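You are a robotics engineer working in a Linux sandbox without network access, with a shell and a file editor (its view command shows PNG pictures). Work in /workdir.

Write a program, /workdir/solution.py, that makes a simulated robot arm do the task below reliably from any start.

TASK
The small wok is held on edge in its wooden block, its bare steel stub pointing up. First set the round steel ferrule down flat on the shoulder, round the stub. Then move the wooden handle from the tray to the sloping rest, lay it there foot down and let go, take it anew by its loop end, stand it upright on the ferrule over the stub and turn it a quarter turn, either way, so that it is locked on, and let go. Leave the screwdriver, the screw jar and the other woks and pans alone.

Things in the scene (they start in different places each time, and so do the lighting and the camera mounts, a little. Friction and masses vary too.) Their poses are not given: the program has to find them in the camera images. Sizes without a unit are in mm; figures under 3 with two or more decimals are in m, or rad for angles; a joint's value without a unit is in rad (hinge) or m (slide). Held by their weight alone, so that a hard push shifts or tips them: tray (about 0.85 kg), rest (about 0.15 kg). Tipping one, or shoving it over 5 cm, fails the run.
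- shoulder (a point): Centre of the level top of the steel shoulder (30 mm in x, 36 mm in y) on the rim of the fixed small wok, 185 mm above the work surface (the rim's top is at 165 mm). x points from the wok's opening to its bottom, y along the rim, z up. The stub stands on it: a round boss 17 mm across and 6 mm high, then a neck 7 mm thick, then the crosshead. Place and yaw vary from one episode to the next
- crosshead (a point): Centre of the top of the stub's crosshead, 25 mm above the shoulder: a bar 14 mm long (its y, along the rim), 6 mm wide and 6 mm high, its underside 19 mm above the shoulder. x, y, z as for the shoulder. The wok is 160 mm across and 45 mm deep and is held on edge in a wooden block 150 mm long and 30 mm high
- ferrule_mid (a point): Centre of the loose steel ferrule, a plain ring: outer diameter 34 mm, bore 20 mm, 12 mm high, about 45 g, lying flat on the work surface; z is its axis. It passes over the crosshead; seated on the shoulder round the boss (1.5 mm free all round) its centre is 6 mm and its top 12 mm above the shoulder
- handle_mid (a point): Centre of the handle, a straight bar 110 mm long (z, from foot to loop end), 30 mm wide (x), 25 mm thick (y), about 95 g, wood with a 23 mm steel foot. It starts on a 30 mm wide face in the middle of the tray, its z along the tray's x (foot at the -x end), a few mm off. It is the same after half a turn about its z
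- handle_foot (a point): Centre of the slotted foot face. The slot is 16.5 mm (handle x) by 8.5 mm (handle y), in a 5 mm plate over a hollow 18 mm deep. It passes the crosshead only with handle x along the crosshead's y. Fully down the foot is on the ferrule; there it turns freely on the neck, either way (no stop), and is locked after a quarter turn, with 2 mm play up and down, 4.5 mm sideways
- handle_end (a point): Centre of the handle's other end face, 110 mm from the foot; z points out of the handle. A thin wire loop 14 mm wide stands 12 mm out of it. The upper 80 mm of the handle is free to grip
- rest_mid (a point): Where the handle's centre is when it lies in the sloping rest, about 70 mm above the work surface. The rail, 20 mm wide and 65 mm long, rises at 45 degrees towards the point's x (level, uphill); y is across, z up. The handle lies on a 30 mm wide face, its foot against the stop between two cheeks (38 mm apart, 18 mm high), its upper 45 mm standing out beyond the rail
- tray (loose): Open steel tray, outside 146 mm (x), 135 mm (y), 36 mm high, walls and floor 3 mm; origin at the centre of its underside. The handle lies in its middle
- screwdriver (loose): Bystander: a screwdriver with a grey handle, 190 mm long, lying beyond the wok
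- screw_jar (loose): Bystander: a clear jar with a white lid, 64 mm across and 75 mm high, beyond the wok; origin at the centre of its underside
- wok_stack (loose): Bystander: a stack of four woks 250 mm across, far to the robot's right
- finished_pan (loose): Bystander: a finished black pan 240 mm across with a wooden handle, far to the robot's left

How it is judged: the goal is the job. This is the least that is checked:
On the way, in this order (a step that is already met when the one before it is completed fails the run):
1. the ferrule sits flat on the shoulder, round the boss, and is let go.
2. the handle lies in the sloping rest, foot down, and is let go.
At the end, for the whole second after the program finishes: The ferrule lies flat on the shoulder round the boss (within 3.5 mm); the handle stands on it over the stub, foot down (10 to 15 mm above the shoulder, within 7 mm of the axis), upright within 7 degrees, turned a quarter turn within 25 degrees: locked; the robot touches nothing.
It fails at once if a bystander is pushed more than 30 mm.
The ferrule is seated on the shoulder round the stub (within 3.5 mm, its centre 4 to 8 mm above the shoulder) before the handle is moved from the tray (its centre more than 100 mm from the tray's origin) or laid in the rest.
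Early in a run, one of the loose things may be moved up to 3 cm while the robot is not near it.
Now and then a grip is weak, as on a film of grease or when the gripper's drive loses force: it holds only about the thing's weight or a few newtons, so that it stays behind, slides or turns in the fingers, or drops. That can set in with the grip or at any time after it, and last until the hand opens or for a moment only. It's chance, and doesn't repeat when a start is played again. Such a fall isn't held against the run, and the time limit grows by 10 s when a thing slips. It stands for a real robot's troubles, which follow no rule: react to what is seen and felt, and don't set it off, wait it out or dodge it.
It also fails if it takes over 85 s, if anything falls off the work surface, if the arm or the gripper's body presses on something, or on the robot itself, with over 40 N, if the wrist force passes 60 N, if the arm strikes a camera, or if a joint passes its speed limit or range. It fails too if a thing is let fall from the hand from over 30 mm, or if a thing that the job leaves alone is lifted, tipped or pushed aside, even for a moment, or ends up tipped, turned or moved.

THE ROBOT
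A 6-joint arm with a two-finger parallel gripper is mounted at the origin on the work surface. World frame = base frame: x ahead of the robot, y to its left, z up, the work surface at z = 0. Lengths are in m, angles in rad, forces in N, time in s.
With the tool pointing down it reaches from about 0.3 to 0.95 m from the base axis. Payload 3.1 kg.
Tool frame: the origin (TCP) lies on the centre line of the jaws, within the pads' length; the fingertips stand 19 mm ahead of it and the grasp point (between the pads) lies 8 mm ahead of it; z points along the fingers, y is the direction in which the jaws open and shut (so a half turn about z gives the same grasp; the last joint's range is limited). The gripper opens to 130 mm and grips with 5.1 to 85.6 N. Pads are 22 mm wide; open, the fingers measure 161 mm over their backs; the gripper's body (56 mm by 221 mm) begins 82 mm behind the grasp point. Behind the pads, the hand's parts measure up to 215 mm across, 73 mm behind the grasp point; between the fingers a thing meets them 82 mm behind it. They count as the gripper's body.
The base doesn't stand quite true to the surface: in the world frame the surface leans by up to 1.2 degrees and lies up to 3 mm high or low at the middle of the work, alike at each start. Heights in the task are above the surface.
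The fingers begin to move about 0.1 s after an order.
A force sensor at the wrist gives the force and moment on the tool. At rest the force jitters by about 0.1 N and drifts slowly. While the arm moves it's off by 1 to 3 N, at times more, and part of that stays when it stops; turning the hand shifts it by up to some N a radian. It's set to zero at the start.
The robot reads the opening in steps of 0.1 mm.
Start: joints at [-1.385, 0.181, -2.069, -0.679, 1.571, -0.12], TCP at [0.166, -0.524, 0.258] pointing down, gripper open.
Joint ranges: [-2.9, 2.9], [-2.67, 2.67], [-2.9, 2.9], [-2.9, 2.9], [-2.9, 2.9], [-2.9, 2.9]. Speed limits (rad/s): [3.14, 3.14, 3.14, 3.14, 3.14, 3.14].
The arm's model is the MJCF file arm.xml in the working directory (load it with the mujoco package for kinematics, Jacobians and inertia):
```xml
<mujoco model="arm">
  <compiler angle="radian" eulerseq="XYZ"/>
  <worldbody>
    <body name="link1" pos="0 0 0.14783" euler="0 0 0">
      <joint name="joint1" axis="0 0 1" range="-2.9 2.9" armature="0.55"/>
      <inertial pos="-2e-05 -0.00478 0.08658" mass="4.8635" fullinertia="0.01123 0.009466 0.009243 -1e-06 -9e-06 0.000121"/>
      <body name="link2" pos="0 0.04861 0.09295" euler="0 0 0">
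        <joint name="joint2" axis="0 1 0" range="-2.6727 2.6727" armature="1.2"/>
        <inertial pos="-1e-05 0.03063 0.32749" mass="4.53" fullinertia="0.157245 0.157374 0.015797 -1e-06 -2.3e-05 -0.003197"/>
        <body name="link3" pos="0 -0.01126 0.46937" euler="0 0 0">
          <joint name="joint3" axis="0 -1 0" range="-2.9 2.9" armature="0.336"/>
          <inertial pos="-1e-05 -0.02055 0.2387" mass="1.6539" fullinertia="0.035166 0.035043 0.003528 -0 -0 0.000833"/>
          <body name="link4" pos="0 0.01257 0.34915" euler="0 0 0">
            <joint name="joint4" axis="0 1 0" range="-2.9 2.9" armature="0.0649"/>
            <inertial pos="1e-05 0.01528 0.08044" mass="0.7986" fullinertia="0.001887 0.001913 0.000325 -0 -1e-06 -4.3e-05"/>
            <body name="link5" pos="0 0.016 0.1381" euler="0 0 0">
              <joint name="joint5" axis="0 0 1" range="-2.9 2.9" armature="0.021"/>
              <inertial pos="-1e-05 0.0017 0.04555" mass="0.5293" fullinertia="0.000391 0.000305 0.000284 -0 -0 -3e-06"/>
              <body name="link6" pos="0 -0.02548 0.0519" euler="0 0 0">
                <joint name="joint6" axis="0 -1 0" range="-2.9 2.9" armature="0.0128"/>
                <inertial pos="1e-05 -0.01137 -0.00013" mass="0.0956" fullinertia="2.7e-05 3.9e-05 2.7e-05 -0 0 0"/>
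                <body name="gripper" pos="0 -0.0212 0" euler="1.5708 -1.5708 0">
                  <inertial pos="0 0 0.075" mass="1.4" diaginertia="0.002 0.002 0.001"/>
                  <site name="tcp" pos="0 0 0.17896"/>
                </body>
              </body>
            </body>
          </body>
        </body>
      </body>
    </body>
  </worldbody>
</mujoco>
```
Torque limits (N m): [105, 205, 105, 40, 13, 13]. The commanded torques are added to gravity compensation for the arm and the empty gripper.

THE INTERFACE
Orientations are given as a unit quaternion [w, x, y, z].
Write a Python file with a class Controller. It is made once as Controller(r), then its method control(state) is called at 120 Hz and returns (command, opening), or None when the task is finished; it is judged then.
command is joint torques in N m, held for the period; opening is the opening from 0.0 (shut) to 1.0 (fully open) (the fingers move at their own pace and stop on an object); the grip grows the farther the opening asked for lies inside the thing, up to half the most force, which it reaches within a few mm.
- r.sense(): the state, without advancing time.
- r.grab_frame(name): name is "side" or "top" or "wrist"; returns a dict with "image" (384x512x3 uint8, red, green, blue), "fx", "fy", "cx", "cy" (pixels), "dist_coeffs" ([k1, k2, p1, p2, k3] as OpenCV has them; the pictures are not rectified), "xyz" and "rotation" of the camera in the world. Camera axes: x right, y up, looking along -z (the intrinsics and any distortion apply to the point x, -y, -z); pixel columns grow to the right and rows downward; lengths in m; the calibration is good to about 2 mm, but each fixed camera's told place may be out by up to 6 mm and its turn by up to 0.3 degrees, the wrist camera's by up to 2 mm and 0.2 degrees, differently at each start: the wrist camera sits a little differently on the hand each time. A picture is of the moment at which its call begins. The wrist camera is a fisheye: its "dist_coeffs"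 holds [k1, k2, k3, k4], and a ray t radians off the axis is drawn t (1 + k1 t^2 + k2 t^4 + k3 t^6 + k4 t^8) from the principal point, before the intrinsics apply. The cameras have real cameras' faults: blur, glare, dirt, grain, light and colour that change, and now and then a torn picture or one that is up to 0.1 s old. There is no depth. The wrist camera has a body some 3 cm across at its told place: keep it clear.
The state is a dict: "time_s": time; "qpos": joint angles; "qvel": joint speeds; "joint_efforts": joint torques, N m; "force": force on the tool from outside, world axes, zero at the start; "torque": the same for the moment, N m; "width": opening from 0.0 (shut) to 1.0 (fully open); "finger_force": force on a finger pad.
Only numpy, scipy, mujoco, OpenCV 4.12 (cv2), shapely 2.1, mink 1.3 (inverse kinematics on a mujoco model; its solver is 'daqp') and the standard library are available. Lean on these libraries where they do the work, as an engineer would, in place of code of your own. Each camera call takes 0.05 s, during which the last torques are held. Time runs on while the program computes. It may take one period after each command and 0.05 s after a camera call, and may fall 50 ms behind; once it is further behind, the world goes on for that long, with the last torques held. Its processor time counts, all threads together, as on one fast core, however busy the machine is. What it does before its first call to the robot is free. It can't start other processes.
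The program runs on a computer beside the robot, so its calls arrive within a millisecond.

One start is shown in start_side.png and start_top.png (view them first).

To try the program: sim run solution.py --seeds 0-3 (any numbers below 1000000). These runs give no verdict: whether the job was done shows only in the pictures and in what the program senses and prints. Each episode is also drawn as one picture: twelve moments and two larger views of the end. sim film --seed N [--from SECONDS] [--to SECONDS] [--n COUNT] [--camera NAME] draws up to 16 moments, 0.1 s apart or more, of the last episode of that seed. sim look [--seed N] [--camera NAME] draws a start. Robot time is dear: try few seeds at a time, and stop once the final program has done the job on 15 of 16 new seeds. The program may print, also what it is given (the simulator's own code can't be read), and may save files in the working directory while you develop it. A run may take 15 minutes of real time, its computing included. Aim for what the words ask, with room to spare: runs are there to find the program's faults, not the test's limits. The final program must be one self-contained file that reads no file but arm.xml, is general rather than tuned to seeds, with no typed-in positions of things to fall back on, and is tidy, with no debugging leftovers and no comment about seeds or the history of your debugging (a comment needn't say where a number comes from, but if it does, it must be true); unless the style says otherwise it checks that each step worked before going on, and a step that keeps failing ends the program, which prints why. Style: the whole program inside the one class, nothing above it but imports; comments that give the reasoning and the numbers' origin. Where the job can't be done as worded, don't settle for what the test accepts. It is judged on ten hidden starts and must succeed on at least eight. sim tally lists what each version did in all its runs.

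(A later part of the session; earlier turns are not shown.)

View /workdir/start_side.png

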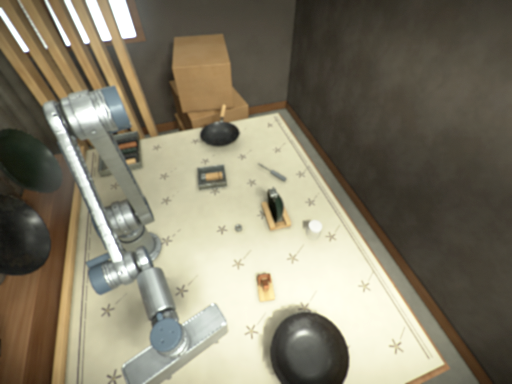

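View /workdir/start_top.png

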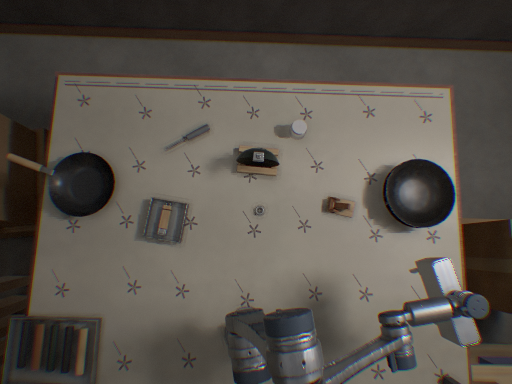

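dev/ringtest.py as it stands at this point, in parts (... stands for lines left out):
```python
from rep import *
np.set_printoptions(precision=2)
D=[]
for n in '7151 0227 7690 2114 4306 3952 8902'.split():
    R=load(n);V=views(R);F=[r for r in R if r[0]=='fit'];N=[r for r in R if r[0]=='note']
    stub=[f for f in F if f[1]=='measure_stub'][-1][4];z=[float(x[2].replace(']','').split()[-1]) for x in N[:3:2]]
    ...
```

```bash
cd /workdir; cp solution.py dev/v1.py; python - <<'E'
s=open('solution.py').read()
def rep(a,b):
    global s
    assert s.count(a)==1,(s.count(a),a);s=s.replace(a,b)
def between(a,b,new):
    global s
    i=s.index(a);j=s.index(b,i);s=s[:i]+new+s[j:]
between("        self.held_width = None  #","    def control",'''        self.held = None  # the thing in the hand: its name, shape, width and grip
        self.lost_at = None  # where a thing that left the hand is likely to have landed

''')
rep('''            self.stance = self.stance_of(self.tool(), 0.0)
''','''            self.stance = self.stance_of(self.tool())
''')
rep('''            self.last_held_at = self.tool()[:3, 3]
''','''            # A fall from the carrying height takes about 0.2 s, at the hand's speed.
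            self.held.landing = self.tool(self.q_ref + 0.2 * self.v_ref)[:2, 3]
''')
rep("    TRIES = 4\n","    TRIES = 5\n    FIRM = 36.0  # N on a pad; a sound grip reads 42 to 43\n")
between("    # ------------------------------------------------------------------ the job","    # ------------------------------------------------------------------ geometry",'''    # ------------------------------------------------------------------ the job

    def run(self):
        yield from self.attempt("find the parts", self.survey)
        yield from self.attempt("measure the stub", self.measure_stub)
        yield from self.attempt("seat the ferrule", self.seat_ferrule)
        yield from self.attempt("stand the handle on the stub", self.mount_handle)
        yield from self.attempt("lock the handle", self.lock_handle)
        print(f"Done at {self.state['time_s']:.1f} s: the handle is locked on.")

    def attempt(self, aim, step):
        for _ in range(self.TRIES):
            try:
                return (yield from step())
            except self.Setback as reason:
                print(f"{self.state['time_s']:.1f} s, trying to {aim}: {reason}")
        raise self.GiveUp(f"could not {aim} in {self.TRIES} tries")

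    def survey(self):
        """Rough poses from the top camera, searched over the arm's reach ahead of it."""
        view = yield from self.look("top")
        found = []
        for shape in (self.wok_shape, self.tray_shape, self.rest_shape, self.ring):
            match, pose = self.spot(shape, view, (0.55, 0.0), (0.3, 0.5), [(p, 0.09) for p in found])[0]
            if match < 0.3:
                raise self.Setback("a part is not to be seen from above")
            found.append(pose)
        self.stub, self.tray, self.rest, self.ferrule = found
        self.handle, self.handle_shape = self.tray, self.flat_handle
        self.handle_place, self.rest_measured = "tray", False

    def measure_stub(self):
        yield from self.travel(self.over(self.stub, self.heading(self.stub), 0.06, ahead=-self.EYE))
        views = [(yield from self.look())]
        stub, quality = self.match(self.wok_shape, self.stub, views[0], 0.024, np.arange(-18, 19, 6))
        if quality < 0.45:
            raise self.Setback("the shoulder is not where the top camera put it")
        # Closer looks from either side and from straight above. The fingers pass in front of
        # the wok's opening; the gripper's body stays 60 mm above the stub.
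        yaw = self.heading(stub)
        for left in (0.05, 0.0, -0.05):
            yield from self.move(self.over(stub, yaw, 0.012, ahead=-self.EYE, left=left))
            views.append((yield from self.look()))
            stub, quality = self.fit(self.wok_shape, stub, views, self.on_surface(), (4, 3, 2, 1.5))
        if quality < 0.45:
            raise self.Setback("the shoulder's outline does not fit the pictures")
        self.stub = stub

    def on_shoulder(self):
        return self.frame(self.stub[:3, 3] + [0, 0, 0.006], self.turn("z", self.heading(self.stub)))

    def round_stub(self, pose):
        return np.linalg.norm(pose[:2, 3] - self.stub[:2, 3]) < 0.008 and pose[2, 3] > self.stub[2, 3]

    def seat_ferrule(self):
        if self.lost_at is not None and np.linalg.norm(self.lost_at - self.stub[:2, 3]) < 0.04:
            if (yield from self.see_ferrule_seated()):
                self.lost_at = None
                return
        yield from self.pick_ferrule()
        # A miss stops the ring 25 mm high on the crosshead or 6 mm high on the boss.
        yield from self.insert(self.on_shoulder(), catch=0.025, tolerance=0.004)
        yield from self.release()
        if not (yield from self.see_ferrule_seated()):
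            raise self.Setback("the ferrule is not seen flat on the shoulder")

    def see_ferrule_seated(self):
        """Looks at the stub from two places, which gives the ring's height as well."""
        seat, views = self.on_shoulder(), []
        yaw = self.heading(seat)
        yield from self.move(np.r_[self.stance[:2], max(self.stance[2], seat[2, 3] + 0.05), self.stance[3:]])
        for ahead in (0.0, -self.EYE):
            yield from self.move(self.over(seat, yaw, 0.05, ahead=ahead))
            views.append((yield from self.look()))
        start, _ = self.match(self.ring, seat, views[1], 0.006, [0])
        fits = [self.fit(self.ring, self.frame([*start[:2, 3], seat[2, 3] + up], seat[:3, :3]), views,
                         self.on_surface(0.002, 0.03, 1e-4)) for up in (0, 0.006, 0.012, 0.025)]
        pose, quality = max(fits, key=lambda found: found[1])
        if quality < 0.45:
            self.ferrule, self.lost_at = self.frame([*seat[:2, 3], 0], np.eye(3)), seat[:2, 3]
            return False
        self.ferrule, self.lost_at = pose, None
        return np.linalg.norm(pose[:2, 3] - seat[:2, 3]) < 0.003 and pose[2, 3] - seat[2, 3] < 0.004

    def pick_ferrule(self):
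        if self.round_stub(self.ferrule):  # caught on the stub: take it off again
            pose = self.frame(self.ferrule[:3, 3], self.on_shoulder()[:3, :3])
            stance = self.over(pose, self.heading(pose), self.TIP - 0.003)
            yield from self.move(stance + [0, 0, 0.04, 0, 0], stance)
            yield from self.grasp("ferrule", [self.ring], pose, lift=0.035)
            return
        yaw = self.heading(self.stub)
        shape, pose, view = yield from self.find("ferrule", [self.ring, self.ring_on_rim], self.ferrule, yaw)
        self.ferrule = pose
        if shape is self.ring_on_rim:
            yield from self.topple(pose)
            raise self.Setback("the ferrule stood on its rim and has been tipped over")

        # Beside the wok the hand has to turn or lean away; a leaning pad's corner hangs lower.
        def stance_for(turned, pitch, up):
            stance = self.over(pose, yaw + turned, up - 0.006, ahead=0.004 * np.sin(2 * pitch))
            stance[4] = pitch
            stance[:3] += [0, 0, 0.011 * np.sin(pitch)] - self.TIP * self.hand(stance)[:3, 2]
            return stance

        ways = [(turned, pitch) for turned in np.radians([0, 30, -30, 60, -60, 90, -90]) for pitch in (0, 0.3, 0.5)]
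        way = self.choose(ways, lambda way: [stance_for(*way, up) for up in (0, 0.035)], "ferrule")
        yield from self.travel(stance_for(*way, 0.035))
        pose[:3, :3] = self.turn("z", yaw + way[0])
        views = [view, (yield from self.look())]
        self.ferrule = pose = self.fit(self.ring, pose, views, self.on_surface(yaw=1e-4), (5, 3, 2, 1.5))[0]
        # The ring is only 12 mm high: feel for the surface, then keep the tips 1.5 mm off it,
        # so that they will also clear the shoulder.
        yield from self.move(stance_for(*way, 0.009))
        if not (yield from self.creep(0.016)):
            yield from self.move(self.lifted(0.04))
            raise self.Setback("no surface was felt beside the ferrule")
        # The camera's and the touch's heights are about equally good.
        pose[2, 3] += (self.stance[2] - stance_for(*way, 0)[2]) / 2
        yield from self.move(self.lifted(0.0015))
        yield from self.grasp("ferrule", [self.ring], pose, lift=0.025)

    def topple(self, pose):
        """Tips a ring that stands on its rim, with a push near its top along its axis."""
        def push(yaw):
            return [self.over(pose, yaw, self.TIP + up, ahead=ahead)
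                    for ahead, up in ((-0.025, 0.04), (-0.025, 0.011), (0.003, 0.011), (0.003, 0.04))]

        def pull(yaw):
            return [np.r_[stance[:3], self.facing(yaw + np.pi, stance), 0.5] for stance in push(yaw)]

        yaw = self.heading(pose)
        path = self.choose([way(yaw + a) for way in (push, pull) for a in (0, np.pi)], list, "ferrule")
        self.opening = 0.0
        yield from self.travel(path[0])
        for stance in path[1:]:
            yield from self.move(stance, pace=0.5)
        self.opening = self.GAP / self.STROKE

    def mount_handle(self):
        """Goes on from wherever the handle is."""
        if self.lost_at is not None:
            yield from self.trace_handle()
        if self.handle_place == "stub":
            return
        if self.handle_place != "rest":
            if not self.rest_measured:
                yield from self.measure_rest()
            yield from self.pick_handle()
            yield from self.lay_in_rest()
        yield from self.take_by_loop_end()
        # A miss stops the foot 13 mm high, on the crosshead.
        yield from self.insert(self.on_stub(self.slot_yaw()), catch=0.013, tolerance=0.0065)

    def trace_handle(self):
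        """A dropped handle may have fallen into the rest or over the stub."""
        self.handle_place = "loose"
        if np.linalg.norm(self.lost_at - self.rest[:2, 3]) < 0.1:
            yield from self.see_in_rest()
        elif np.linalg.norm(self.lost_at - self.stub[:2, 3]) < 0.02:
            if (yield from self.see_on_stub(self.slot_yaw())):
                self.handle_place, self.lost_at = "stub", None

    def measure_rest(self):
        lost_at, self.lost_at = self.lost_at, None
        _, pose, view = yield from self.find("rest", [self.rest_shape], self.rest, self.heading(self.rest))
        self.lost_at = lost_at
        yield from self.move(self.over(pose, self.heading(pose), 0.05, ahead=-self.EYE, left=-0.06))
        views = [view, (yield from self.look())]
        pose, quality = self.fit(self.rest_shape, pose, views, self.on_surface(), (4, 3, 2, 1.5))
        if quality < 0.4:
            raise self.Setback("the rest's outline does not fit the pictures")
        self.rest, self.rest_measured = pose, True

    def pick_handle(self):
        """Takes the lying handle across its middle."""
        untouched = self.handle_place == "tray"
        shape, pose, views = self.handle_shape, self.handle, []
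        if self.handle_place != "crooked":
            shapes = [self.flat_handle] if untouched else [self.flat_handle, self.edge_handle]
            shape, pose, view = yield from self.find("handle", shapes, pose, self.heading(self.tray))
            views.append(view)
        if untouched:
            self.tray = self.frame(pose[:3, 3], pose[:3, :3])
        self.handle, self.handle_place = pose, "loose"

        # Leaning the hand 25 degrees towards the loop leaves it leaning only 20 the other way at
        # the rest. The pads go 8 mm towards the heavy foot and still clear the rest's cheeks;
        # their lowest corner stays 4 mm above the floor.
        def stance_for(along, lean, flipped, short):
            point = pose @ [along, 0, 0.0185 - shape.thickness / 2, 1]
            pitch = np.arcsin(pose[2, 0]) - np.radians(lean)
            return self.reaching(point[:3], self.heading(pose) + np.pi * flipped, -pitch if flipped else pitch, short)

        ways = list(itertools.product((-0.008, 0.012, 0.03), (25, 40, 5), (False, True)))
        way = self.choose(ways, lambda way: [stance_for(*way, short) for short in (0, 0.055)], "handle")
        yield from self.travel(stance_for(*way, 0.055))
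        views.append((yield from self.look()))
        fits = [self.fit(shape, pose, views, self.on_surface(), (4, 3, 2, 1.5))]
        if not untouched:  # it may be propped up on something
            for slant in (-0.4, -0.2, 0.2, 0.4):
                start = pose @ self.frame([0, 0, 0.05 * abs(slant)], self.turn("y", slant))
                propped, quality = self.fit(shape, start, views, self.on_surface(0.01, 0.1), (6, 4, 3, 2, 1.5))
                fits.append((propped, quality - 0.05))
        pose, quality = max(fits, key=lambda found: found[1])
        if quality < 0.4:
            raise self.Setback("the handle's outline does not fit the pictures")
        self.handle = pose
        yield from self.approach(stance_for(*way, 0.0), "handle")
        yield from self.grasp("handle", [self.flat_handle, self.edge_handle], pose, lift=0.045)

    def in_rest(self, along=0.0):
        """The handle's pose when it lies in the rest, or that far up the rail."""
        off_rail = self.handle_shape.thickness / 2 - 0.0125
        slope = self.turn("y", -self.SLOPE)
        return self.rest @ self.frame(slope @ [along, 0, off_rail], slope)

    def lay_in_rest(self):
        # From beside the rest, one picture shows both the grip and whether the rest has moved.
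        beside = self.rest[:3, :3] @ [-0.03, -0.07, 0.0]
        yield from self.travel(self.carrying(self.in_rest(), 0.03) + [*beside, 0, 0])
        first_grip = self.held.grip
        slipped, view = yield from self.check_grip()
        rest, quality = self.match(self.rest_shape, self.rest, view, 0.036, range(-15, 16, 5), height=1e-4)
        if quality > 0.5 and np.linalg.norm(rest[:2, 3] - self.rest[:2, 3]) > 0.003:
            self.rest = rest
        yield from self.move(self.lifted(0.015), self.carrying(self.in_rest(), 0.045), pace=0.7)
        if slipped:
            slipped, _ = yield from self.check_grip()
        if slipped:  # it swings in the fingers, so the rail will turn it back as it is lowered
            self.held.grip = first_grip
        # Coming straight down, the foot meets the rail and the stop at about the same time.
        start = 0.045 if slipped else 0.012
        yield from self.move(self.carrying(self.in_rest(0.001), start), pace=0.7)
        yield from self.creep(start + 0.005)
        yield from self.release()
        yield from self.move(self.backed(0.05))
        yield from self.see_in_rest()
        if self.handle_place != "rest":
            raise self.Setback("the handle does not lie in the rest")

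    def see_in_rest(self):
        """Finds out whether the handle lies in the rest, crookedly on it, or elsewhere."""
        yaw, shape, views = self.heading(self.rest), self.handle_shape, []
        for left in (0.0, -0.05):
            yield from self.travel(self.over(self.rest, yaw, 0.09, ahead=-0.04, left=left))
            views.append((yield from self.look()))
        expected = self.in_rest()
        start, _ = self.match(shape, expected, views[0], 0.006, [-4, 0, 4], height=0.001)
        pose, quality = self.fit(shape, start, views, [0.002, 0.005, 0.002, 0.02, 0.01, 0.1])
        shifts = self.shifts(self.rest[:3, :3], (-0.03, 0.03, 0.003), (-0.015, 0.015, 0.003), (-0.006, 0.03, 0.006))
        poses = [expected @ self.frame([0, 0, 0], self.turn("y", a) @ self.turn("z", b))
                 for a in np.radians(range(-8, 33, 8)) for b in np.radians([-8, 0, 8])]
        for _, start in self.scan(shape, poses, shifts, views)[:3]:
            other, merit = self.fit(shape, start, views, self.on_surface(0.01, 0.1), (4, 3, 2, 1.5))
            if merit > quality + 0.05:
                pose, quality = other, merit
        if quality < 0.45:
            self.handle_place, self.lost_at, self.rest_measured = "loose", self.rest[:2, 3], False
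            return
        self.handle, self.lost_at = pose, None
        # The handle may have taken the light rest along a little; only its height and slope count.
        lies = abs(pose[2, 3] - expected[2, 3]) < 0.005 and abs(np.arcsin(pose[2, 0]) - self.SLOPE) < 0.1
        self.handle_place = "rest" if lies else "crooked"

    def take_by_loop_end(self):
        """Grips along the handle's axis, 28 mm from its end, with the camera underneath."""
        point, yaw = (self.handle @ [0.027, 0, 0, 1])[:3], self.heading(self.handle)
        yield from self.move(self.reaching(point, yaw, -self.SLOPE, 0.07))
        self.handle_place, self.lost_at = "loose", self.rest[:2, 3]
        yield from self.approach(self.reaching(point, yaw, -self.SLOPE, 0.0), "handle")
        yield from self.grasp("handle", [self.handle_shape], self.handle, lift=0.035)

    def slot_yaw(self):
        """The heading at which the slot passes the crosshead."""
        return self.heading(self.stub) - (0 if self.handle_shape is self.flat_handle else np.pi / 2)

    def on_stub(self, yaw):
        """The handle's pose when it stands on the ferrule, with its y to the left of `yaw`."""
        rotation = self.turn("z", yaw) @ self.turn("y", -np.pi / 2)
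        return self.frame(self.stub[:3, 3] + [0, 0, 0.012 + 0.055], rotation)

    def lock_handle(self):
        if self.held is None:
            point, yaw = (self.handle @ [0.027, 0, 0, 1])[:3], self.stance_yaw(self.handle)
            yield from self.move(self.reaching(point, yaw, 0.0, 0.06))
            yield from self.approach(self.reaching(point, yaw, 0.0, 0.0), "handle")
            yield from self.grasp("handle", [self.handle_shape], self.handle, lift=0.0)
        # Of the two locked headings, take the one nearer the middle of the last joint's range.
        start = self.stance
        goal = self.slot_yaw() + np.pi / 2
        goal += np.pi * np.round((self.facing(0.0, start, ahead=True) - goal) / np.pi)
        # The plate has 2 mm of play under the crosshead: turn it in the middle of that,
        # about the foot's centre.
        foot = (self.hand(start) @ self.held.grip @ [-0.055, 0, 0, 1])[:3]
        yield from self.move(self.lifted(0.0008))
        yield from self.follow([[np.r_[foot + self.turn("z", a) @ (self.stance[:3] - foot), start[3] + a, start[4]]
                                 for a in np.linspace(0, goal - start[3], 7)]], 0.7)
        yield from self.creep(0.003)
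        yield from self.release()
        yield from self.move(self.backed(0.06))
        if not (yield from self.see_on_stub(goal)):
            raise self.GiveUp("the handle is not seen standing on the ferrule")
        if abs(self.wrap(self.stance_yaw(self.handle) - goal)) > np.radians(12):
            raise self.Setback("the handle has not turned all the way")

    def see_on_stub(self, yaw):
        """Tells whether the handle stands fully down over the stub, and notes its pose."""
        expected, views = self.on_stub(yaw), []
        yield from self.move(np.r_[self.stance[:2], max(self.stance[2], expected[2, 3] + 0.095), self.stance[3:]])
        for ahead in (0.0, -0.13):
            yield from self.move(self.over(expected, yaw, 0.095, ahead=ahead))
            views.append((yield from self.look()))
        poses = [self.on_stub(yaw + a) for a in np.radians(range(-42, 43, 6))]
        shifts = self.shifts(np.eye(3), (-0.006, 0.006, 0.0015), (-0.006, 0.006, 0.0015), (0, 0.013, 0.013))
        fits = [self.fit(self.handle_shape, start, views, [0.003, 0.003, 0.003, 0.1, 0.01, 0.01])
                for _, start in self.scan(self.handle_shape, poses, shifts, views)[:3]]
        self.handle, quality = max(fits, key=lambda found: found[1])
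        return quality > 0.35 and abs(self.handle[2, 3] - expected[2, 3]) < 0.0065

    # ------------------------------------------------------------------ skills

    def find(self, name, shapes, guess, yaw):
        """Looks down on a loose thing, where it was last seen or else round where it fell.

        Returns the shape that fits best, its pose and the view.
        """
        found = None
        if self.lost_at is None:
            found = yield from self.look_for(shapes, guess[:2, 3], yaw, 0.08, 0.07)
            if found is None:
                self.lost_at = guess[:2, 3]
        for step in ((0, 0), (-0.15, 0), (0, 0.2), (0, -0.2), (0.2, 0)):
            if found is not None:
                break
            rough = yield from self.look_for(shapes, self.lost_at + step, 0.0, 0.2, 0.22)
            if rough is not None:
                found = yield from self.look_for(shapes, rough[1][:2, 3], yaw, 0.08, 0.03)
        if found is None:
            raise self.GiveUp(f"the {name} is nowhere to be seen")
        self.lost_at = None
        return found

    def look_for(self, shapes, place, yaw, up, extent):
        """One look from `up` above a place (higher if the wok is in the way), `extent` around."""
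        below = self.frame([*place, shapes[0].height], np.eye(3))
        stance = self.over(below, yaw, up, ahead=-self.EYE)
        stance[:2] *= max(1.0, 0.3 / np.linalg.norm(stance[:2]))  # the arm reaches no nearer
        while self.clearance([stance]) < 0.02:
            stance[2] += 0.02
        yield from self.travel(stance)
        view = yield from self.look()
        # What is seen of the wok and the rest must not be taken for the thing.
        taken = [(pose, 0.03) for shape, pose in ((self.wok_shape, self.stub), (self.rest_shape, self.rest))
                 if shape is not shapes[0]]
        best, found = 0.0, None
        for shape in shapes:
            for likeness, start in self.spot(shape, view, place, (extent, extent), taken):
                pose, quality = self.match(shape, start, view, 0.008, shape.twists)
                if quality > shape.least and likeness > 0.3 and quality + likeness / 2 > best:
                    best, found = quality + likeness / 2, (shape, pose, view)
        return found

    def choose(self, ways, stances_of, name):
        """The first way of reaching a thing that has room, or else the one with the most."""
        rooms = []
        for way in ways:
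            stances = stances_of(way)
            rooms.append(self.clearance(stances) if all(map(self.reachable, stances)) else -1.0)
            if rooms[-1] > 0.01:
                return way
        if max(rooms) < 0.002:
            raise self.GiveUp(f"the {name} lies where the hand has no room")
        return ways[np.argmax(rooms)]

    def approach(self, stance, name):
        """Brings the open hand round a thing, the last 12 mm by feel."""
        fingers = self.hand(stance)[:3, 2]
        yield from self.move(stance - np.r_[0.012 * fingers, 0, 0], pace=0.8)
        if (yield from self.creep(0.012, fingers, push=6.0)) and np.linalg.norm(self.stance - stance) > 0.005:
            yield from self.move(self.backed(0.05))
            raise self.Setback(f"the fingers met something on the way to the {name}")

    def holding(self):
        return self.held is not None and self.state["width"] * self.STROKE > self.held.width - 0.004

    def grasp(self, name, shapes, pose, lift):
        """Shuts the hand on a thing and lifts it; a thing that is not held firmly is put back."""
        self.opening = 0.0
        yield from self.pause(0.25)
        for _ in range(10):
            before = self.state["width"]
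            yield from self.pause(0.07)
            if abs(before - self.state["width"]) * self.STROKE < 0.0003:
                break
        width = self.state["width"] * self.STROKE
        shape = min(shapes, key=lambda shape: abs(shape.width - width))
        if abs(shape.width - width) > 0.0025:
            yield from self.release()
            yield from self.move(self.backed(0.05))
            raise self.Setback(f"the fingers shut to {width * 1e3:.0f} mm, not on the {name}")
        if name == "handle":
            self.handle_shape = shape
        # The pads square the thing up, which leaves free only its pitch and place between them.
        grip = np.linalg.inv(self.hand(self.stance)) @ pose
        x, y = grip[:3, 0] * [1, 0, 1] / np.hypot(grip[0, 0], grip[2, 0]), [0, np.sign(grip[1, 1]), 0]
        grip = self.frame(grip[:3, 3] * [1, 0, 1], np.c_[x, y, np.cross(x, y)])
        self.held = SimpleNamespace(name=name, shape=shape, width=width, grip=grip, landing=pose[:2, 3])
        if lift:
            yield from self.move(self.lifted(lift), pace=0.7)
            slipped, _ = yield from self.check_grip()
            if slipped or self.state["finger_force"] < self.FIRM:
                yield from self.creep(lift, speed=0.04)
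                yield from self.release()
                yield from self.move(self.backed(0.05))
                raise self.Setback(f"the grip on the {name} was weak, so it was put back")
            self.lost_at = None

    def release(self):
        self.held = None
        self.opening = self.GAP / self.STROKE
        yield from self.pause(0.4)

    def check_held(self):
        if not self.holding():
            name, self.lost_at = self.held.name, self.held.landing
            yield from self.release()
            raise self.Setback(f"the {name} slipped out of the hand")

    def check_grip(self):
        """Measures the held thing's pose in the hand anew. Returns whether it slipped, and the view."""
        yield from self.check_held()
        view = yield from self.look()
        yield from self.check_held()
        before = self.held.grip
        self.held.grip = self.grip_in(view, self.held.shape, before)
        change = np.linalg.inv(before) @ self.held.grip
        return np.hypot(change[0, 3], change[2, 3]) > 0.006 or abs(change[0, 2]) > 0.12, view

    def grip_in(self, view, shape, grip):
        """Between the pads a thing can only slide in the tool's x and z and turn about its y."""
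        pivot = self.frame([0, 0, self.PAD], np.eye(3))

        def best(degrees, xs, ys, zs, spread, reaches):
            poses = [view.tool @ pivot @ self.frame([0, 0, 0], self.turn("y", a)) @ np.linalg.inv(pivot) @ grip
                     for a in np.radians(degrees)]
            starts = self.scan(shape, poses, self.shifts(view.tool[:3, :3], xs, ys, zs), [view])[:4]
            return max((self.fit(shape, start, [view], spread, reaches) for _, start in starts),
                       key=lambda found: found[1])

        # One picture tells depth poorly, so the known depth stands unless a slip fits clearly better.
        along_fingers = abs(grip[2, :3])
        pose, quality = best(np.arange(-4.5, 5, 1.5), (-0.004, 0.004, 0.001), (-0.003, 0.003, 0.001), (0, 0, 1),
                             [*(0.002 - 0.0016 * along_fingers), 0.003, 0.04, 0.003], (2, 1.5, 1.5))
        y = (np.linalg.inv(view.tool) @ pose)[1, 3] - grip[1, 3]
        far, merit = best([*range(-88, -48, 8), *range(-48, 49, 4), *range(56, 89, 8)],
                          (-0.014, 0.014, 0.002), (y, y, 1), (-0.02, 0.032, 0.004),
                          [0.005, 0.001, 0.005, 0.003, 0.1, 0.003], (3, 2, 1.5, 1.5))
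        return np.linalg.inv(view.tool) @ (far if merit > quality + 0.08 else pose)

    def insert(self, seat, catch, tolerance):
        """Lowers the held thing over the stub, on whose top a miss stops it `catch` high.

        After a miss the grip is measured again and places round about are tried; 1.6 mm apart,
        they cannot step over the 2.5 mm of room that the slot leaves.
        """
        rotation = self.turn("z", self.heading(self.stub))
        circle = np.array([(np.cos(a), np.sin(a), 0) for a in np.pi / 4 * np.array([0, 4, 2, 6, 1, 5, 3, 7])])
        for offsets in ([(0, 0, 0)], [(0, 0, 0), *0.0016 * circle], [(0, 0, 0), *0.0031 * circle]):
            # In front of the wok the thing shows clearly against the cloth.
            for _ in range(2):
                yield from self.travel(self.carrying(seat, catch + 0.012) - [*0.08 * rotation[:, 0], 0, 0])
                slipped, _ = yield from self.check_grip()
                if not slipped:
                    break
            if self.held.shape is self.ring and not self.ring_seatable():
                yield from self.set_ferrule_down()
                raise self.Setback("the ferrule slipped too far in the hand and was put down")
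            yield from self.move(self.carrying(seat, catch + 0.012), pace=0.6)
            up = catch + 0.005
            for offset in offsets:
                goal = self.carrying(seat) + [*rotation @ offset, 0, 0]
                yield from self.move(goal + [0, 0, up, 0, 0], pace=0.6)
                if not (yield from self.creep(up + 0.005)):  # a weak grip lets it slide unfelt
                    yield from self.check_grip()
                yield from self.check_held()
                short = self.stance[2] - self.carrying(seat)[2]
                if short < tolerance:
                    return
                up = short + 0.0025
                yield from self.move(self.lifted(0.0025), pace=0.6)
            yield from self.move(self.lifted(catch + 0.012 - up))
        raise self.GiveUp(f"the {self.held.name} does not go down over the stub")

    def ring_seatable(self):
        """Whether the ring, set level, is reached with a fair lean and the tips above its bottom."""
        stance = self.carrying(np.eye(4))
        tips = (self.hand(stance) @ [0, 0, self.TIP, 1])[2] - 0.011 * abs(np.sin(stance[4]))
        return abs(stance[4]) < 0.6 and tips > -0.008

    def set_ferrule_down(self):
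        """Puts the ring on the cloth in front of the wok, to be taken anew."""
        self.ferrule = self.on_shoulder() @ self.frame([-0.15, 0, -0.185], np.eye(3))
        stance = self.carrying(self.ferrule, 0.02)
        stance[4] = np.clip(stance[4], -0.2, 0.7)
        yield from self.travel(stance)
        yield from self.creep(0.04)
        yield from self.release()
        yield from self.move(self.lifted(0.04))

''')
between("    def stance_of(self","    def lifted",'''    def facing(self, yaw, position):
        """The yaw, give or take whole turns, that suits the last joint at a position."""
        bearing = np.arctan2(position[1], position[0])
        return bearing + self.wrap(yaw - bearing)

    @staticmethod
    def stance_yaw(pose):
        """The heading that has the pose's y on its left."""
        return np.arctan2(-pose[0, 1], pose[1, 1])

    def stance_of(self, tool):
        yaw = self.facing(self.stance_yaw(tool) + np.pi, tool[:3, 3])
        return np.r_[tool[:3, 3], yaw, np.arctan2(tool[2, 0], -tool[2, 2])]

    def over(self, pose, yaw, up, ahead=0.0, left=0.0):
        position = pose[:3, 3] + self.turn("z", yaw) @ [ahead, left, up]
        return np.r_[position, self.facing(yaw, position), 0.0]

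    def reaching(self, point, yaw, pitch, short):
        """The stance whose grasp point is `short` of a point, along the fingers."""
        stance = np.r_[point, self.facing(yaw, point), pitch]
        stance[:3] -= (self.PAD + short) * self.hand(stance)[:3, 2]
        return stance

    def carrying(self, pose, up=0.0):
        """The stance that brings the held thing to `up` above a pose."""
        stance = self.stance_of(pose @ np.linalg.inv(self.held.grip))
        stance[4] = np.clip(stance[4], -0.9, 0.9)  # leaning further, the hand would be in its own way
        stance[:3] = pose[:3, 3] - self.hand(stance)[:3, :3] @ self.held.grip[:3, 3] + [0, 0, up]
        return stance

    def clearance(self, stances):
        """The least distance, over the stances, from the hand and its load to wok, tray and rest."""
        points = self.hand_points
        if self.held is not None:
            points = np.vstack([points, self.held.shape.point[::4] @ self.held.grip[:3, :3].T + self.held.grip[:3, 3]])
        points = np.vstack([points @ tool[:3, :3].T + tool[:3, 3] for tool in map(self.hand, stances)])
        least = np.inf
        for shape, pose in ((self.wok_hull, self.stub), (self.tray_hull, self.tray), (self.rest_shape, self.rest)):
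            local = (points - pose[:3, 3]) @ pose[:3, :3]
            for middle, axes, half in zip(shape.data.geom_xpos, shape.data.geom_xmat, shape.model.geom_size):
                outside = np.maximum(abs((local - middle) @ axes.reshape(3, 3)) - half, 0)
                least = min(least, np.linalg.norm(outside, axis=1).min())
        return least

    @staticmethod
    def shifts(axes, *spans):
        """A grid of translations along the axes; each span is (first, last, step)."""
        steps = [np.arange(first, last + step / 2, step) for first, last, step in spans]
        return np.array(list(itertools.product(*steps))) @ axes.T

''')
rep("(self.facing(0.0, start, ahead=True) - goal)","(np.arctan2(start[1], start[0]) - goal)")
rep('''    def torques(self''','''    def reachable(self, stance):
        try:
            q = self.q_ref
            for between in np.linspace(self.stance, stance, 5)[1:]:
                q = self.joints_for(between, q)
        except self.GiveUp:
            return False
        return True

    def torques(self''')
between("    def travel(self","    # ------------------------------------------------------------------ shapes",'''    def travel(self, goal):
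        """Goes to a stance, no higher than it must; a load goes slowly, so as not to fly far."""
        start, pace = self.stance, 1.0 if self.held is None else 0.7
        far = np.linalg.norm(goal[:2] - start[:2]) > 0.15
        room = min(0.025, 0.9 * self.clearance([start, goal]))
        if not far and self.clearance(np.linspace(start, goal, 10)) > room:
            yield from self.move(goal, pace=pace)
            return
        for level in np.arange(max(start[2], goal[2], 0.13), 0.42, 0.015):
            ends = [np.r_[stance[:2], level, stance[3:]] for stance in (start, goal)]
            if self.clearance(np.linspace(*ends, 20)) > 0.025:
                break
        corners = itertools.pairwise([start, *ends, goal])
        yield from self.move(*[b for a, b in corners if abs(b - a).max() > 1e-6], pace=pace)

    def creep(self, distance, direction=(0, 0, -1), speed=0.025, push=2.5):
        """Goes slowly, downwards by default, until the hand is pushed back; tells whether it was."""
        yield from self.settle()
        direction, unloaded = np.array(direction, float), np.mean(self.forces, axis=0)
        gone, v, touched = 0.0, 0.0, False
        while gone < distance and not touched:
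            v = min(speed, v + 0.15 * self.DT)
            gone += v * self.DT
            self.stance = self.stance + np.r_[direction * v * self.DT, 0, 0]
            q = self.joints_for(self.stance, self.q_ref)
            self.q_ref, self.v_ref = q, (q - self.q_ref) / self.DT
            yield
            if (unloaded - np.mean(self.forces[-3:], axis=0)) @ direction > push:
                v, self.v_ref = 0.0, np.zeros(6)
                yield from self.pause(0.12)  # a touch stays, a jolt of the gears does not
                touched = (unloaded - np.mean(self.forces[-8:], axis=0)) @ direction > push / 2
        self.v_ref = np.zeros(6)
        if touched:  # stop pressing
            self.stance[:3] += direction * ((self.tool()[:3, 3] - self.stance[:3]) @ direction)
            self.q_ref = self.joints_for(self.stance, self.q_ref)
        return touched

''')
rep('''        feedback = rotor * (3500 * error + 115 * (self.v_ref - rotor_speed) + 60 * (self.v_ref - link_speed))
''','''        feedback = rotor * (3500 * error + self.ROTOR_DAMPING * (self.v_ref - rotor_speed)
                            + self.LINK_DAMPING * (self.v_ref - link_speed))
''')
rep("28000 * rotor * error","self.INTEGRAL_GAIN * rotor * error")
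rep('''    # Rough looks''','''    # Servo gains per unit of rotor inertia, tuned on a model of the arm with backlash.
    # Gravity does not take up the play of joints 1 and 5, so they are damped more.
    ROTOR_DAMPING = np.array([150, 115, 115, 115, 140, 115])
    LINK_DAMPING = np.array([120, 60, 60, 60, 90, 60])
    INTEGRAL_GAIN = np.array([18000, 28000, 28000, 28000, 20000, 28000])

    # Rough looks''')
rep("        # They were tuned on a model with that backlash.\n","")
between("        # Only the ring's top","        self.rest_shape =",'''        self.wok_hull = self.shape([(low, high, level, self.BLACK, 0, 0) for low, high in (
            ((-15, -18, -20), (15, 18, 25)), ((-2, -55, -42), (25, 55, -20)),
            ((-2, -82, -185), (47, 82, -42)), ((-26, -75, -185), (70, 75, -155)))])
        self.ring, self.ring_on_rim = self.ring_model(level), self.ring_model(self.turn("y", np.pi / 2))

''')
between("        walls = [","    def handle_model",'''        # The tray's origin is put at the centre of the handle in it.
        parts = [((-73, -67.5, -15), (73, 67.5, -12), self.SHEEN), ((-32, -15, -12), (55, 15, 13), self.WOOD),
                 ((-73, -67.5, -12), (-70, 67.5, 21), self.STEEL), ((70, -67.5, -12), (73, 67.5, 21), self.STEEL),
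                 ((-73, -67.5, -12), (73, -64.5, 21), self.STEEL), ((-73, 64.5, -12), (73, 67.5, 21), self.STEEL)]
        parts = [(low, high, level, material, 0, 0) for low, high, material in parts]
        self.tray_shape, self.tray_hull = self.shape(parts, height=0.015, size=0.11, shading=0.4), self.shape(parts[2:])
        self.flat_handle, self.edge_handle = self.handle_model(30, 25), self.handle_model(25, 30)

        # Points on the hand, in the tool's frame: fingertips, finger roots, body, camera.
        blocks = [((-11, 11, 11), (33, 47, 14), (-15, 19, 17)), ((-11, 11, 11), (33, 75, 14), (-65, -35, 15)),
                  ((-28, 28, 28), (0, 110, 11), (-134, -74, 30)), ((54, 84, 15), (0, 15, 15), (-175, -145, 30))]
        half = np.vstack([self.shifts(level, *block) for block in blocks]) / 1e3
        self.hand_points = np.vstack([half, half * [1, -1, 1]])

    def ring_model(self, rotation):
        """The ferrule, flat or on its rim. It is faceted: 16.6 mm is its mean outer radius."""
        edges, bevel = [], 0.5
        for radius, out, count in ((16.6, 1, 48), (9.9, -1, 32)):
            for a, side in itertools.product(np.arange(count) * 2 * np.pi / count, (1, -1)):
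                radial, along, up = (rotation @ self.turn("z", a)).T
                if side * up[2] > 0.5:  # the top face's border is seen from every side
                    edges.append([*(radius - out * bevel) * radial + 6 * up, *along, *up, *up, 0, 1, 0])
                else:
                    edges.append([*radius * radial + 6 * side * up, *along, *side * up, *out * radial, bevel, 0, 0])
        boxes = [((10.4, -2.6, -5.8), (16, 2.6, 5.8), rotation @ self.turn("z", a), self.STEEL, 0, 0)
                 for a in np.arange(20) * np.pi / 10]
        if rotation[2, 2] > 0.5:
            return self.shape(boxes, edges, height=0.006, size=0.032, headings=[0], twists=[0], width=0.033)
        edges += [[x, 16.6 * side, 0, 1, 0, 0, 0, 0, 1, 0, 0, 1, 0, 1, 0] for x in range(-5, 6) for side in (-1, 1)]
        return self.shape(boxes, edges, height=0.0166, size=0.032, headings=range(0, 180, 15), least=0.6)

''')
between("    def handle_model","        for low, high, rotation, material",'''    def handle_model(self, width, thickness):
        """x runs from the foot to the loop end, y across the jaws, z out of the upper face."""
        y, z = width / 2, thickness / 2
        # Marks on the faces: both edges of a dark band, and where the steel foot ends.
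        marks = [[x, a, side * (z + proud), 0, side, 0, 0, 0, side, 0, 0, side, 0, 1, polarity]
                 for x, proud, polarity in ((37.7, 0.3, 1), (42, 0, -1), (-32, 0, 0))
                 for side in (-1, 1) for a in np.arange(3 - y, y - 2.9, 2)]
        return self.shape(
            [((-33, 0.2 - y, 0.3 - z), (55, y - 0.2, z - 0.3), np.eye(3), self.WOOD, 2, 1.5),
             ((-55, -y, -z), (-32, y, z), np.eye(3), self.STEEL, 1, 0.6)],
            marks, step=1.5, height=z / 1e3, size=0.075, twists=[-6, 0, 6, 174, 180, 186], shading=0.0,
            width=width / 1e3, thickness=thickness / 1e3)

    def shape(self, boxes, edge_points=(), bowl=None, step=2.5, **traits):
        """A solid for ray casting, and points along its edges for fitting.

        A box is (low corner, high corner, rotation, material, edges, edge radius), with edges
        0: not fitted, 1: fitted where they are on the outline, 2: between visible faces too.
        An edge point is [position, direction, the normals of its two faces, radius, whether it
        is fitted between visible faces, the sign of its step in brightness if that is known].
        Traits: `height` of the origin above the surface; half the `size` of the search template,
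        its `headings` and the weight of `shading` against colour in it; the `twists` tried
        about its best heading; the `least` share of the outline that must then fit.
        """
        spec, paint, rows = mujoco.MjSpec(), [], list(edge_points)
''')
rep("count = int((2 * half[i] - 2 * radius - 1) / step)\n                for a in (np.arange(count) - (count - 1) / 2) * step:","reach = half[i] - radius - 1\n                for a in np.linspace(-reach, reach, min(20, int(2 * reach / step) + 1)):")
rep("np.r_[point / 1e3, rotation[:, i], n1, n2, radius / 1e3, edges == 2, 0]","np.r_[point, rotation[:, i], n1, n2, radius, edges == 2, 0]")
rep("np.array(rows)\n","np.reshape(rows, (-1, 15))\n")
between("        return SimpleNamespace(\n            model=model","    @staticmethod\n    def cast",'''        traits = dict(headings=range(0, 360, 10), twists=(-6, 0, 6), shading=1.0, least=0.45) | traits
        return SimpleNamespace(
            model=model, data=data, paint=np.float32(paint + [self.CLOTH]), point=rows[:, :3] / 1e3,
            tangent=rows[:, 3:6], n1=rows[:, 6:9], n2=rows[:, 9:12], radius=rows[:, 12:13] / 1e3,
            crease=rows[:, 13] > 0, polarity=rows[:, 14], **traits)

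''')
rep("        self.last_view = view\n","")
between("    def scan(self","    @staticmethod\n    def on_surface",'''    def scan(self, shape, poses, shifts, views):
        """Scores every pose at every shift by how the pictures' edges run along its outline.

        Returns each pose at its best shift, as (score, pose), best first.
        """
        found = []
        for pose in poses:
            scores = np.zeros(len(shifts))
            for view in views:
                points, _, along, length, _ = self.outline(shape, pose, view)
                if len(points) >= 8:
                    slant = np.c_[along[:, 1] ** 2 - along[:, 0] ** 2, -2 * along[:, 0] * along[:, 1]]
                    seen = self.sample(view.slant, self.project(view, points + shifts[:, None]))
                    scores += (seen * slant).sum(2) @ length / length.sum()
            found.append((scores.max(), self.frame(pose[:3, 3] + shifts[scores.argmax()], pose[:3, :3])))
        return sorted(found, key=lambda pair: -pair[0])

''')
between("    def match(self","    def fit(self",'''    def match(self, shape, guess, view, reach, twists, height=0.004):
        """The best fit within `reach` sideways of a guess, at some twists (degrees) about z."""
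        shifts = self.shifts(np.eye(3), (-reach, reach, 0.002), (-reach, reach, 0.002), (0, 0, 1))
        poses = [self.frame(guess[:3, 3], self.turn("z", a) @ guess[:3, :3]) for a in np.radians(twists)]
        fits = [self.fit(shape, pose, [view], self.on_surface(height))
                for _, pose in self.scan(shape, poses, shifts, [view])[:2]]
        return max(fits, key=lambda found: found[1])

''')
open('solution.py','w').write(s)
E
cat > dev/griptest.py <<'E'
from rep import *
I=[];rng=np.random.default_rng(0)
def par(G): return np.r_[G[:3,3]*1e3,np.degrees(np.arctan2(-G[2,0],G[0,0]))]
orig=c.fit;Q=[]
def fit(*a,**k): r=orig(*a,**k);Q.append(r[1]);return r
c.fit=fit;piv=c.frame([0,0,.008],np.eye(3));bad=0;tot=0
for n in '7151 0227 7690 2114 4306 3952 8902'.split():
    R=load(n);V=views(R)
    for f in [r for r in R if r[0]=='fit' and r[1]=='check_grip']:
        v=V[f[3][0]];s=getattr(c,f[2]);p=par(np.linalg.inv(v.tool)@f[4])
        x,z,a=(0,15.5,0) if s is c.ring else (9.8,10,25) if p[3]<60 else (0,35,90)
        G=c.frame([x/1e3,0,z/1e3],c.turn('y',np.radians(a))*[1,-1,-1]);Q.clear();t=time.time();G1=c.grip_in(v,s,G);t=time.time()-t;q=max(Q[:4]),max(Q[4:])
        E=[]
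        for k in range(4):
            W=piv@c.frame([rng.uniform(-.004,.004),0,rng.uniform(-.015,.005)],c.turn('y',rng.uniform(-.5,.5)*(k%2)))@np.linalg.inv(piv)@G1;E.append(par(c.grip_in(v,s,W))-par(G1))
        print(n,f[2][:4],par(G1),'q %.2f far %.2f t %.2f'%(*q,t),*[e[[0,2,3]] for e in E])
        if p[3]>60: I.append(draw(s,v.tool@G1,v))
sheet(I)
E
OMP_NUM_THREADS=1 python dev/griptest.py
```

View /workdir/m.png

```text
7151 ring [ 0.2 -0.4 15.5 -1.5] q 0.79 far 0.77 t 0.09 [ 0.7 -1.8  0.8] [ 0.6 -1.5  0.3] [ 0.2 -0.5  0.7] [ 0.9 -2.3  0.8]
7151 ring [13.3  0.6 37.3 76.3] q 0.73 far 0.96 t 0.08 [  2.8 -13.6  -2.9] [-0.5  1.9  0.1] [ 1.6 -6.3 -0.8] [ 0.6 -2.7  1.2]
7151 flat [ -8.6  -0.1  13.8 -18.6] q 0.66 far 0.78 t 0.10 [ 1.2 -7.5 -2. ] [ 0.5 -0.3  3.4] [ 1.3 -7.5 -1.9] [ 1.4 -8.7 -3. ]
7151 flat [ 9.6 -0.3  9.9 26.3] q 0.77 far 0.75 t 0.10 [0.2 2.4 1.1] [-1.2 -3.1 -3.4] [-0.8 -7.3 -4.4] [-0.1  0.6  0. ]
7151 flat [-0.7 -0.2 35.  88.4] q 0.88 far 0.89 t 0.10 [-0.5  1.6  0.2] [-22.7  -6.6 -29.2] [-0.3  1.2  0.1] [-10.  -14.6 -21.2]
7151 flat [-15.7   0.5  37.8  72. ] q 0.63 far 0.80 t 0.10 [  0.4 -11.   -0.2] [  3.1 -12.3  -2.4] [-4.8  2.3 -4.9] [-11.5  -5.7 -15.1]
0227 ring [-1.2  1.7 15.5 -2.1] q 0.68 far 0.69 t 0.08 [-1.6  4.   0.5] [ -0.4  -5.7 118.2] [ 2.3 -5.9  4. ] [-0.8  2.   0.7]
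0227 ring [-1.1  1.7 15.5 -1.3] q 0.69 far 0.70 t 0.08 [ 0.1 -0.3  0.1] [-0.3  0.8  1.8] [-1.7  4.2  0.3] [-0.5  1.2  1.4]
0227 flat [10.9  1.6 10.2 24. ] q 0.70 far 0.69 t 0.10 [-0.5  3.9 -0. ] [-0.4 -1.1 -0.9] [-0.2  2.9  0.3] [-12.5 -14.3 -37.8]
0227 flat [10.6  1.6 10.2 23.6] q 0.78 far 0.78 t 0.10 [ 0.  -0.4 -0.1] [-14.2   9.5 -27.2] [-0.5 -3.9 -1.9] [-12.5  14.4 -19.8]
0227 flat [-3.3  0.  34.9 87.9] q 0.68 far 0.67 t 0.12 [ 2.  -6.5 -0.6] [ -8.5 -12.4 -19.2] [  3.3 -10.5  -0.9] [ 1.1 -3.4 -0.3]
0227 flat [-12.3   0.4  25.1  70.7] q 0.61 far 0.70 t 0.11 [ 0.2 -0.3 -0.1] [-2.8  1.9  2.2] [-4.3 13.9 -0.8] [-16.   10.4 -12.1]
7690 ring [-0.4  1.8 15.5 -0.5] q 0.83 far 0.83 t 0.09 [-1.3  3.1 -1.4] [-0.2 13.7 61.3] [-0.5  1.2 -0.6] [-0.8  1.9 -0.9]
7690 ring [-0.4  1.7 15.5 -0.2] q 0.83 far 0.83 t 0.09 [-0.4  0.9 -0.8] [-0.3  0.8 -0. ] [-1.7  4.4 -0.2] [-16.4  25.5 106.4]
7690 flat [ 9.4  1.8 10.2 23.4] q 0.70 far 0.69 t 0.11 [ 0.  -4.4 -1.2] [0.4 2.9 1.7] [0.2 1.1 0.7] [-13.6   5.5 -26.6]
7690 flat [ 9.4  1.9 10.3 23. ] q 0.80 far 0.78 t 0.11 [-0.3 -9.3 -4. ] [0.1 0.2 0.3] [0.5 2.8 1.7] [ -0.3 -10.4  -4.4]
7690 flat [-1.2  0.3 35.  88.3] q 0.77 far 0.77 t 0.12 [  4.  -13.2  -1.1] [ 2.4 -7.8 -0.6] [ 1.  -3.2 -0.3] [  5.5 -18.1  -1.6]
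7690 flat [-20.8   0.4  24.6  58.3] q 0.64 far 0.75 t 0.12 [ 0.2 -3.4 -1.2] [ 4.3  0.3 15.4] [-0.3 -9.2 -4. ] [13.2 -9.  10.5]
2114 ring [-0.3  1.  15.5 -1.8] q 0.68 far 0.70 t 0.09 [ 1.7 -5.3 -3.4] [-0.9  2.7 -0.2] [ -0.  -13.2   4.5] [-1.1  3.1 -0.9]
2114 ring [-0.7  1.  15.4 -1.6] q 0.81 far 0.81 t 0.09 [ 0.7 -1.9  2.4] [ 1.8 -4.8  8.9] [ 1.3 -3.3  1.2] [ -8.6  16.6 125.8]
2114 flat [ 9.2  0.7 10.  25.4] q 0.78 far 0.79 t 0.10 [0.4 3.6 1.8] [0.8 1.3 1.8] [0.6 2.9 1.9] [-0.7 -6.9 -4.1]
2114 flat [ 9.9  0.3  9.8 26.6] q 0.82 far 0.80 t 0.10 [0.5 0.5 0.9] [-15.6   0.6 -33.3] [0.  0.6 0.2] [-15.8   1.4 -33.2]
2114 flat [-2.2  0.7 35.  88.2] q 0.85 far 0.83 t 0.11 [ 2.1 -6.6 -0.6] [-0.3  0.8  0.1] [-0.6  2.   0.2] [-0.1  0.4  0. ]
2114 flat [-1.6  0.5 35.1 88.3] q 0.88 far 0.95 t 0.11 [-14.2  -0.2 -16.6] [-14.1  -0.3 -16.6] [-14.7   1.4 -16.6] [-14.1  -0.4 -16.6]
4306 ring [-0.1  1.5 15.4 -3.8] q 0.70 far 0.72 t 0.09 [ 0.5 -1.2 -0.9] [ 1.4 -5.2 -4.3] [ 1.3 -3.2  0.3] [  2.6  -7.9 -21.4]
4306 ring [-0.6  1.3 15.5 -0.4] q 0.81 far 0.81 t 0.08 [ 1.3 -3.3  1.6] [ 0.6 -1.5  0.8] [-0.5  1.2 -1.2] [-0.2  0.4  0.3]
4306 flat [-4.5  1.4  5.8 -3.3] q 0.67 far 0.77 t 0.11 [ 0.9 -6.3 -1.6] [ 1.4 -9.3 -2.4] [-0.4  2.1  0.1] [ 1.  -6.7 -1.8]
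4306 flat [ 9.3  1.   9.5 27. ] q 0.88 far 0.89 t 0.11 [0.2 0.4 0.4] [0.2 0.  0.2] [0.2 0.8 0.6] [-33.5  13.8 101.5]
4306 flat [-0.5  1.5 34.9 88.5] q 0.88 far 0.89 t 0.12 [ 1.2 -3.8 -0.3] [-0.3  0.8  0.1] [ 0.6 -2.1 -0.2] [-19.6  -4.8 -20.6]
4306 flat [-19.5   0.9  34.4  65.8] q 0.81 far 0.94 t 0.12 [4.4 6.2 4.4] [ 5.  -1.2  6.5] [-0.9  2.8  0.1] [ -2.9 -12.4 -10.2]
3952 ring [ 0.8  1.1 15.6 -1.2] q 0.70 far 0.72 t 0.09 [ 1.4 -3.5  3.5] [ -2.4  13.4 -21.6] [-0.2  0.6  1. ] [ 7.9 11.7 75. ]
3952 ring [ 0.8  1.1 15.6  1. ] q 0.68 far 0.70 t 0.09 [-0.   0.1  0.4] [-1.3  3.3 -1.2] [-1.4  3.5 -2.1] [-0.5  1.2 -0.6]
3952 flat [10.   0.9 10.  26.9] q 0.79 far 0.77 t 0.10 [0.3 1.3 0.9] [-0.2  0.8 -0.1] [0.  0.2 0.1] [-14.1  -1.2 -29.5]
3952 flat [ 9.5  1.3 10.8 19.7] q 0.72 far 0.75 t 0.11 [ -0.3 -12.4  -4.1] [ -9.4   0.3 -20.3] [ -0.4 -14.3  -4.9] [-5.9 19.7 -3.7]
3952 flat [-12.5   2.3  25.4  69.5] q 0.78 far 0.88 t 0.12 [-7.5 -4.5 -4.6] [0.2 5.1 1.2] [-10.1   7.8  -7.3] [-3.5 -4.5 -7.1]
3952 flat [-14.7   2.   39.8  70.2] q 0.64 far 0.75 t 0.12 [  1.9 -10.1   1.8] [ 0.9 -3.9 -0.6] [-0.1  0.3 -0. ] [-0.5 -5.8  2.7]
8902 ring [-0.1  2.2 15.5 -1. ] q 0.77 far 0.77 t 0.10 [ 1.1 -3.3  0.7] [-0.   0.1  0.2] [ 0.4 -1.   0.9] [-1.3  4.1  2.1]
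8902 ring [-0.2  2.7 15.5 -1.9] q 0.65 far 0.56 t 0.09 [-0.7  1.7  0.3] [ 0.7 -1.7  1.3] [-0.8  1.9 -2.2] [ 1.4 -3.5  1.4]
8902 flat [11.   1.6  9.9 27.4] q 0.66 far 0.65 t 0.10 [-0.3  1.2 -0.1] [-0.3  1.4 -0.1] [0.3 3.5 1.6] [-0.3  1.6 -0. ]
8902 flat [ 9.9  1.3  9.6 25.4] q 0.60 far 0.60 t 0.11 [0.6 0.8 1.4] [ -7.7  -1.4 -14.5] [0.1 0.2 0.3] [ 0.1 -2.2 -0.5]
8902 flat [ 4.5  1.7 35.1 88.7] q 0.71 far 0.73 t 0.10 [ 1.  -3.4 -0.2] [-17.4 -14.5 -27.9] [-0.6  2.5  0.2] [ -9.2  -7.9 -16.7]
8902 flat [-4.3  1.  20.2 69.8] q 0.54 far 0.67 t 0.10 [-3.3 -3.1 -4.7] [-6.5 20.2  4. ] [-3.3  1.5 -2.8] [ 2.5 -1.7  2.1]
```

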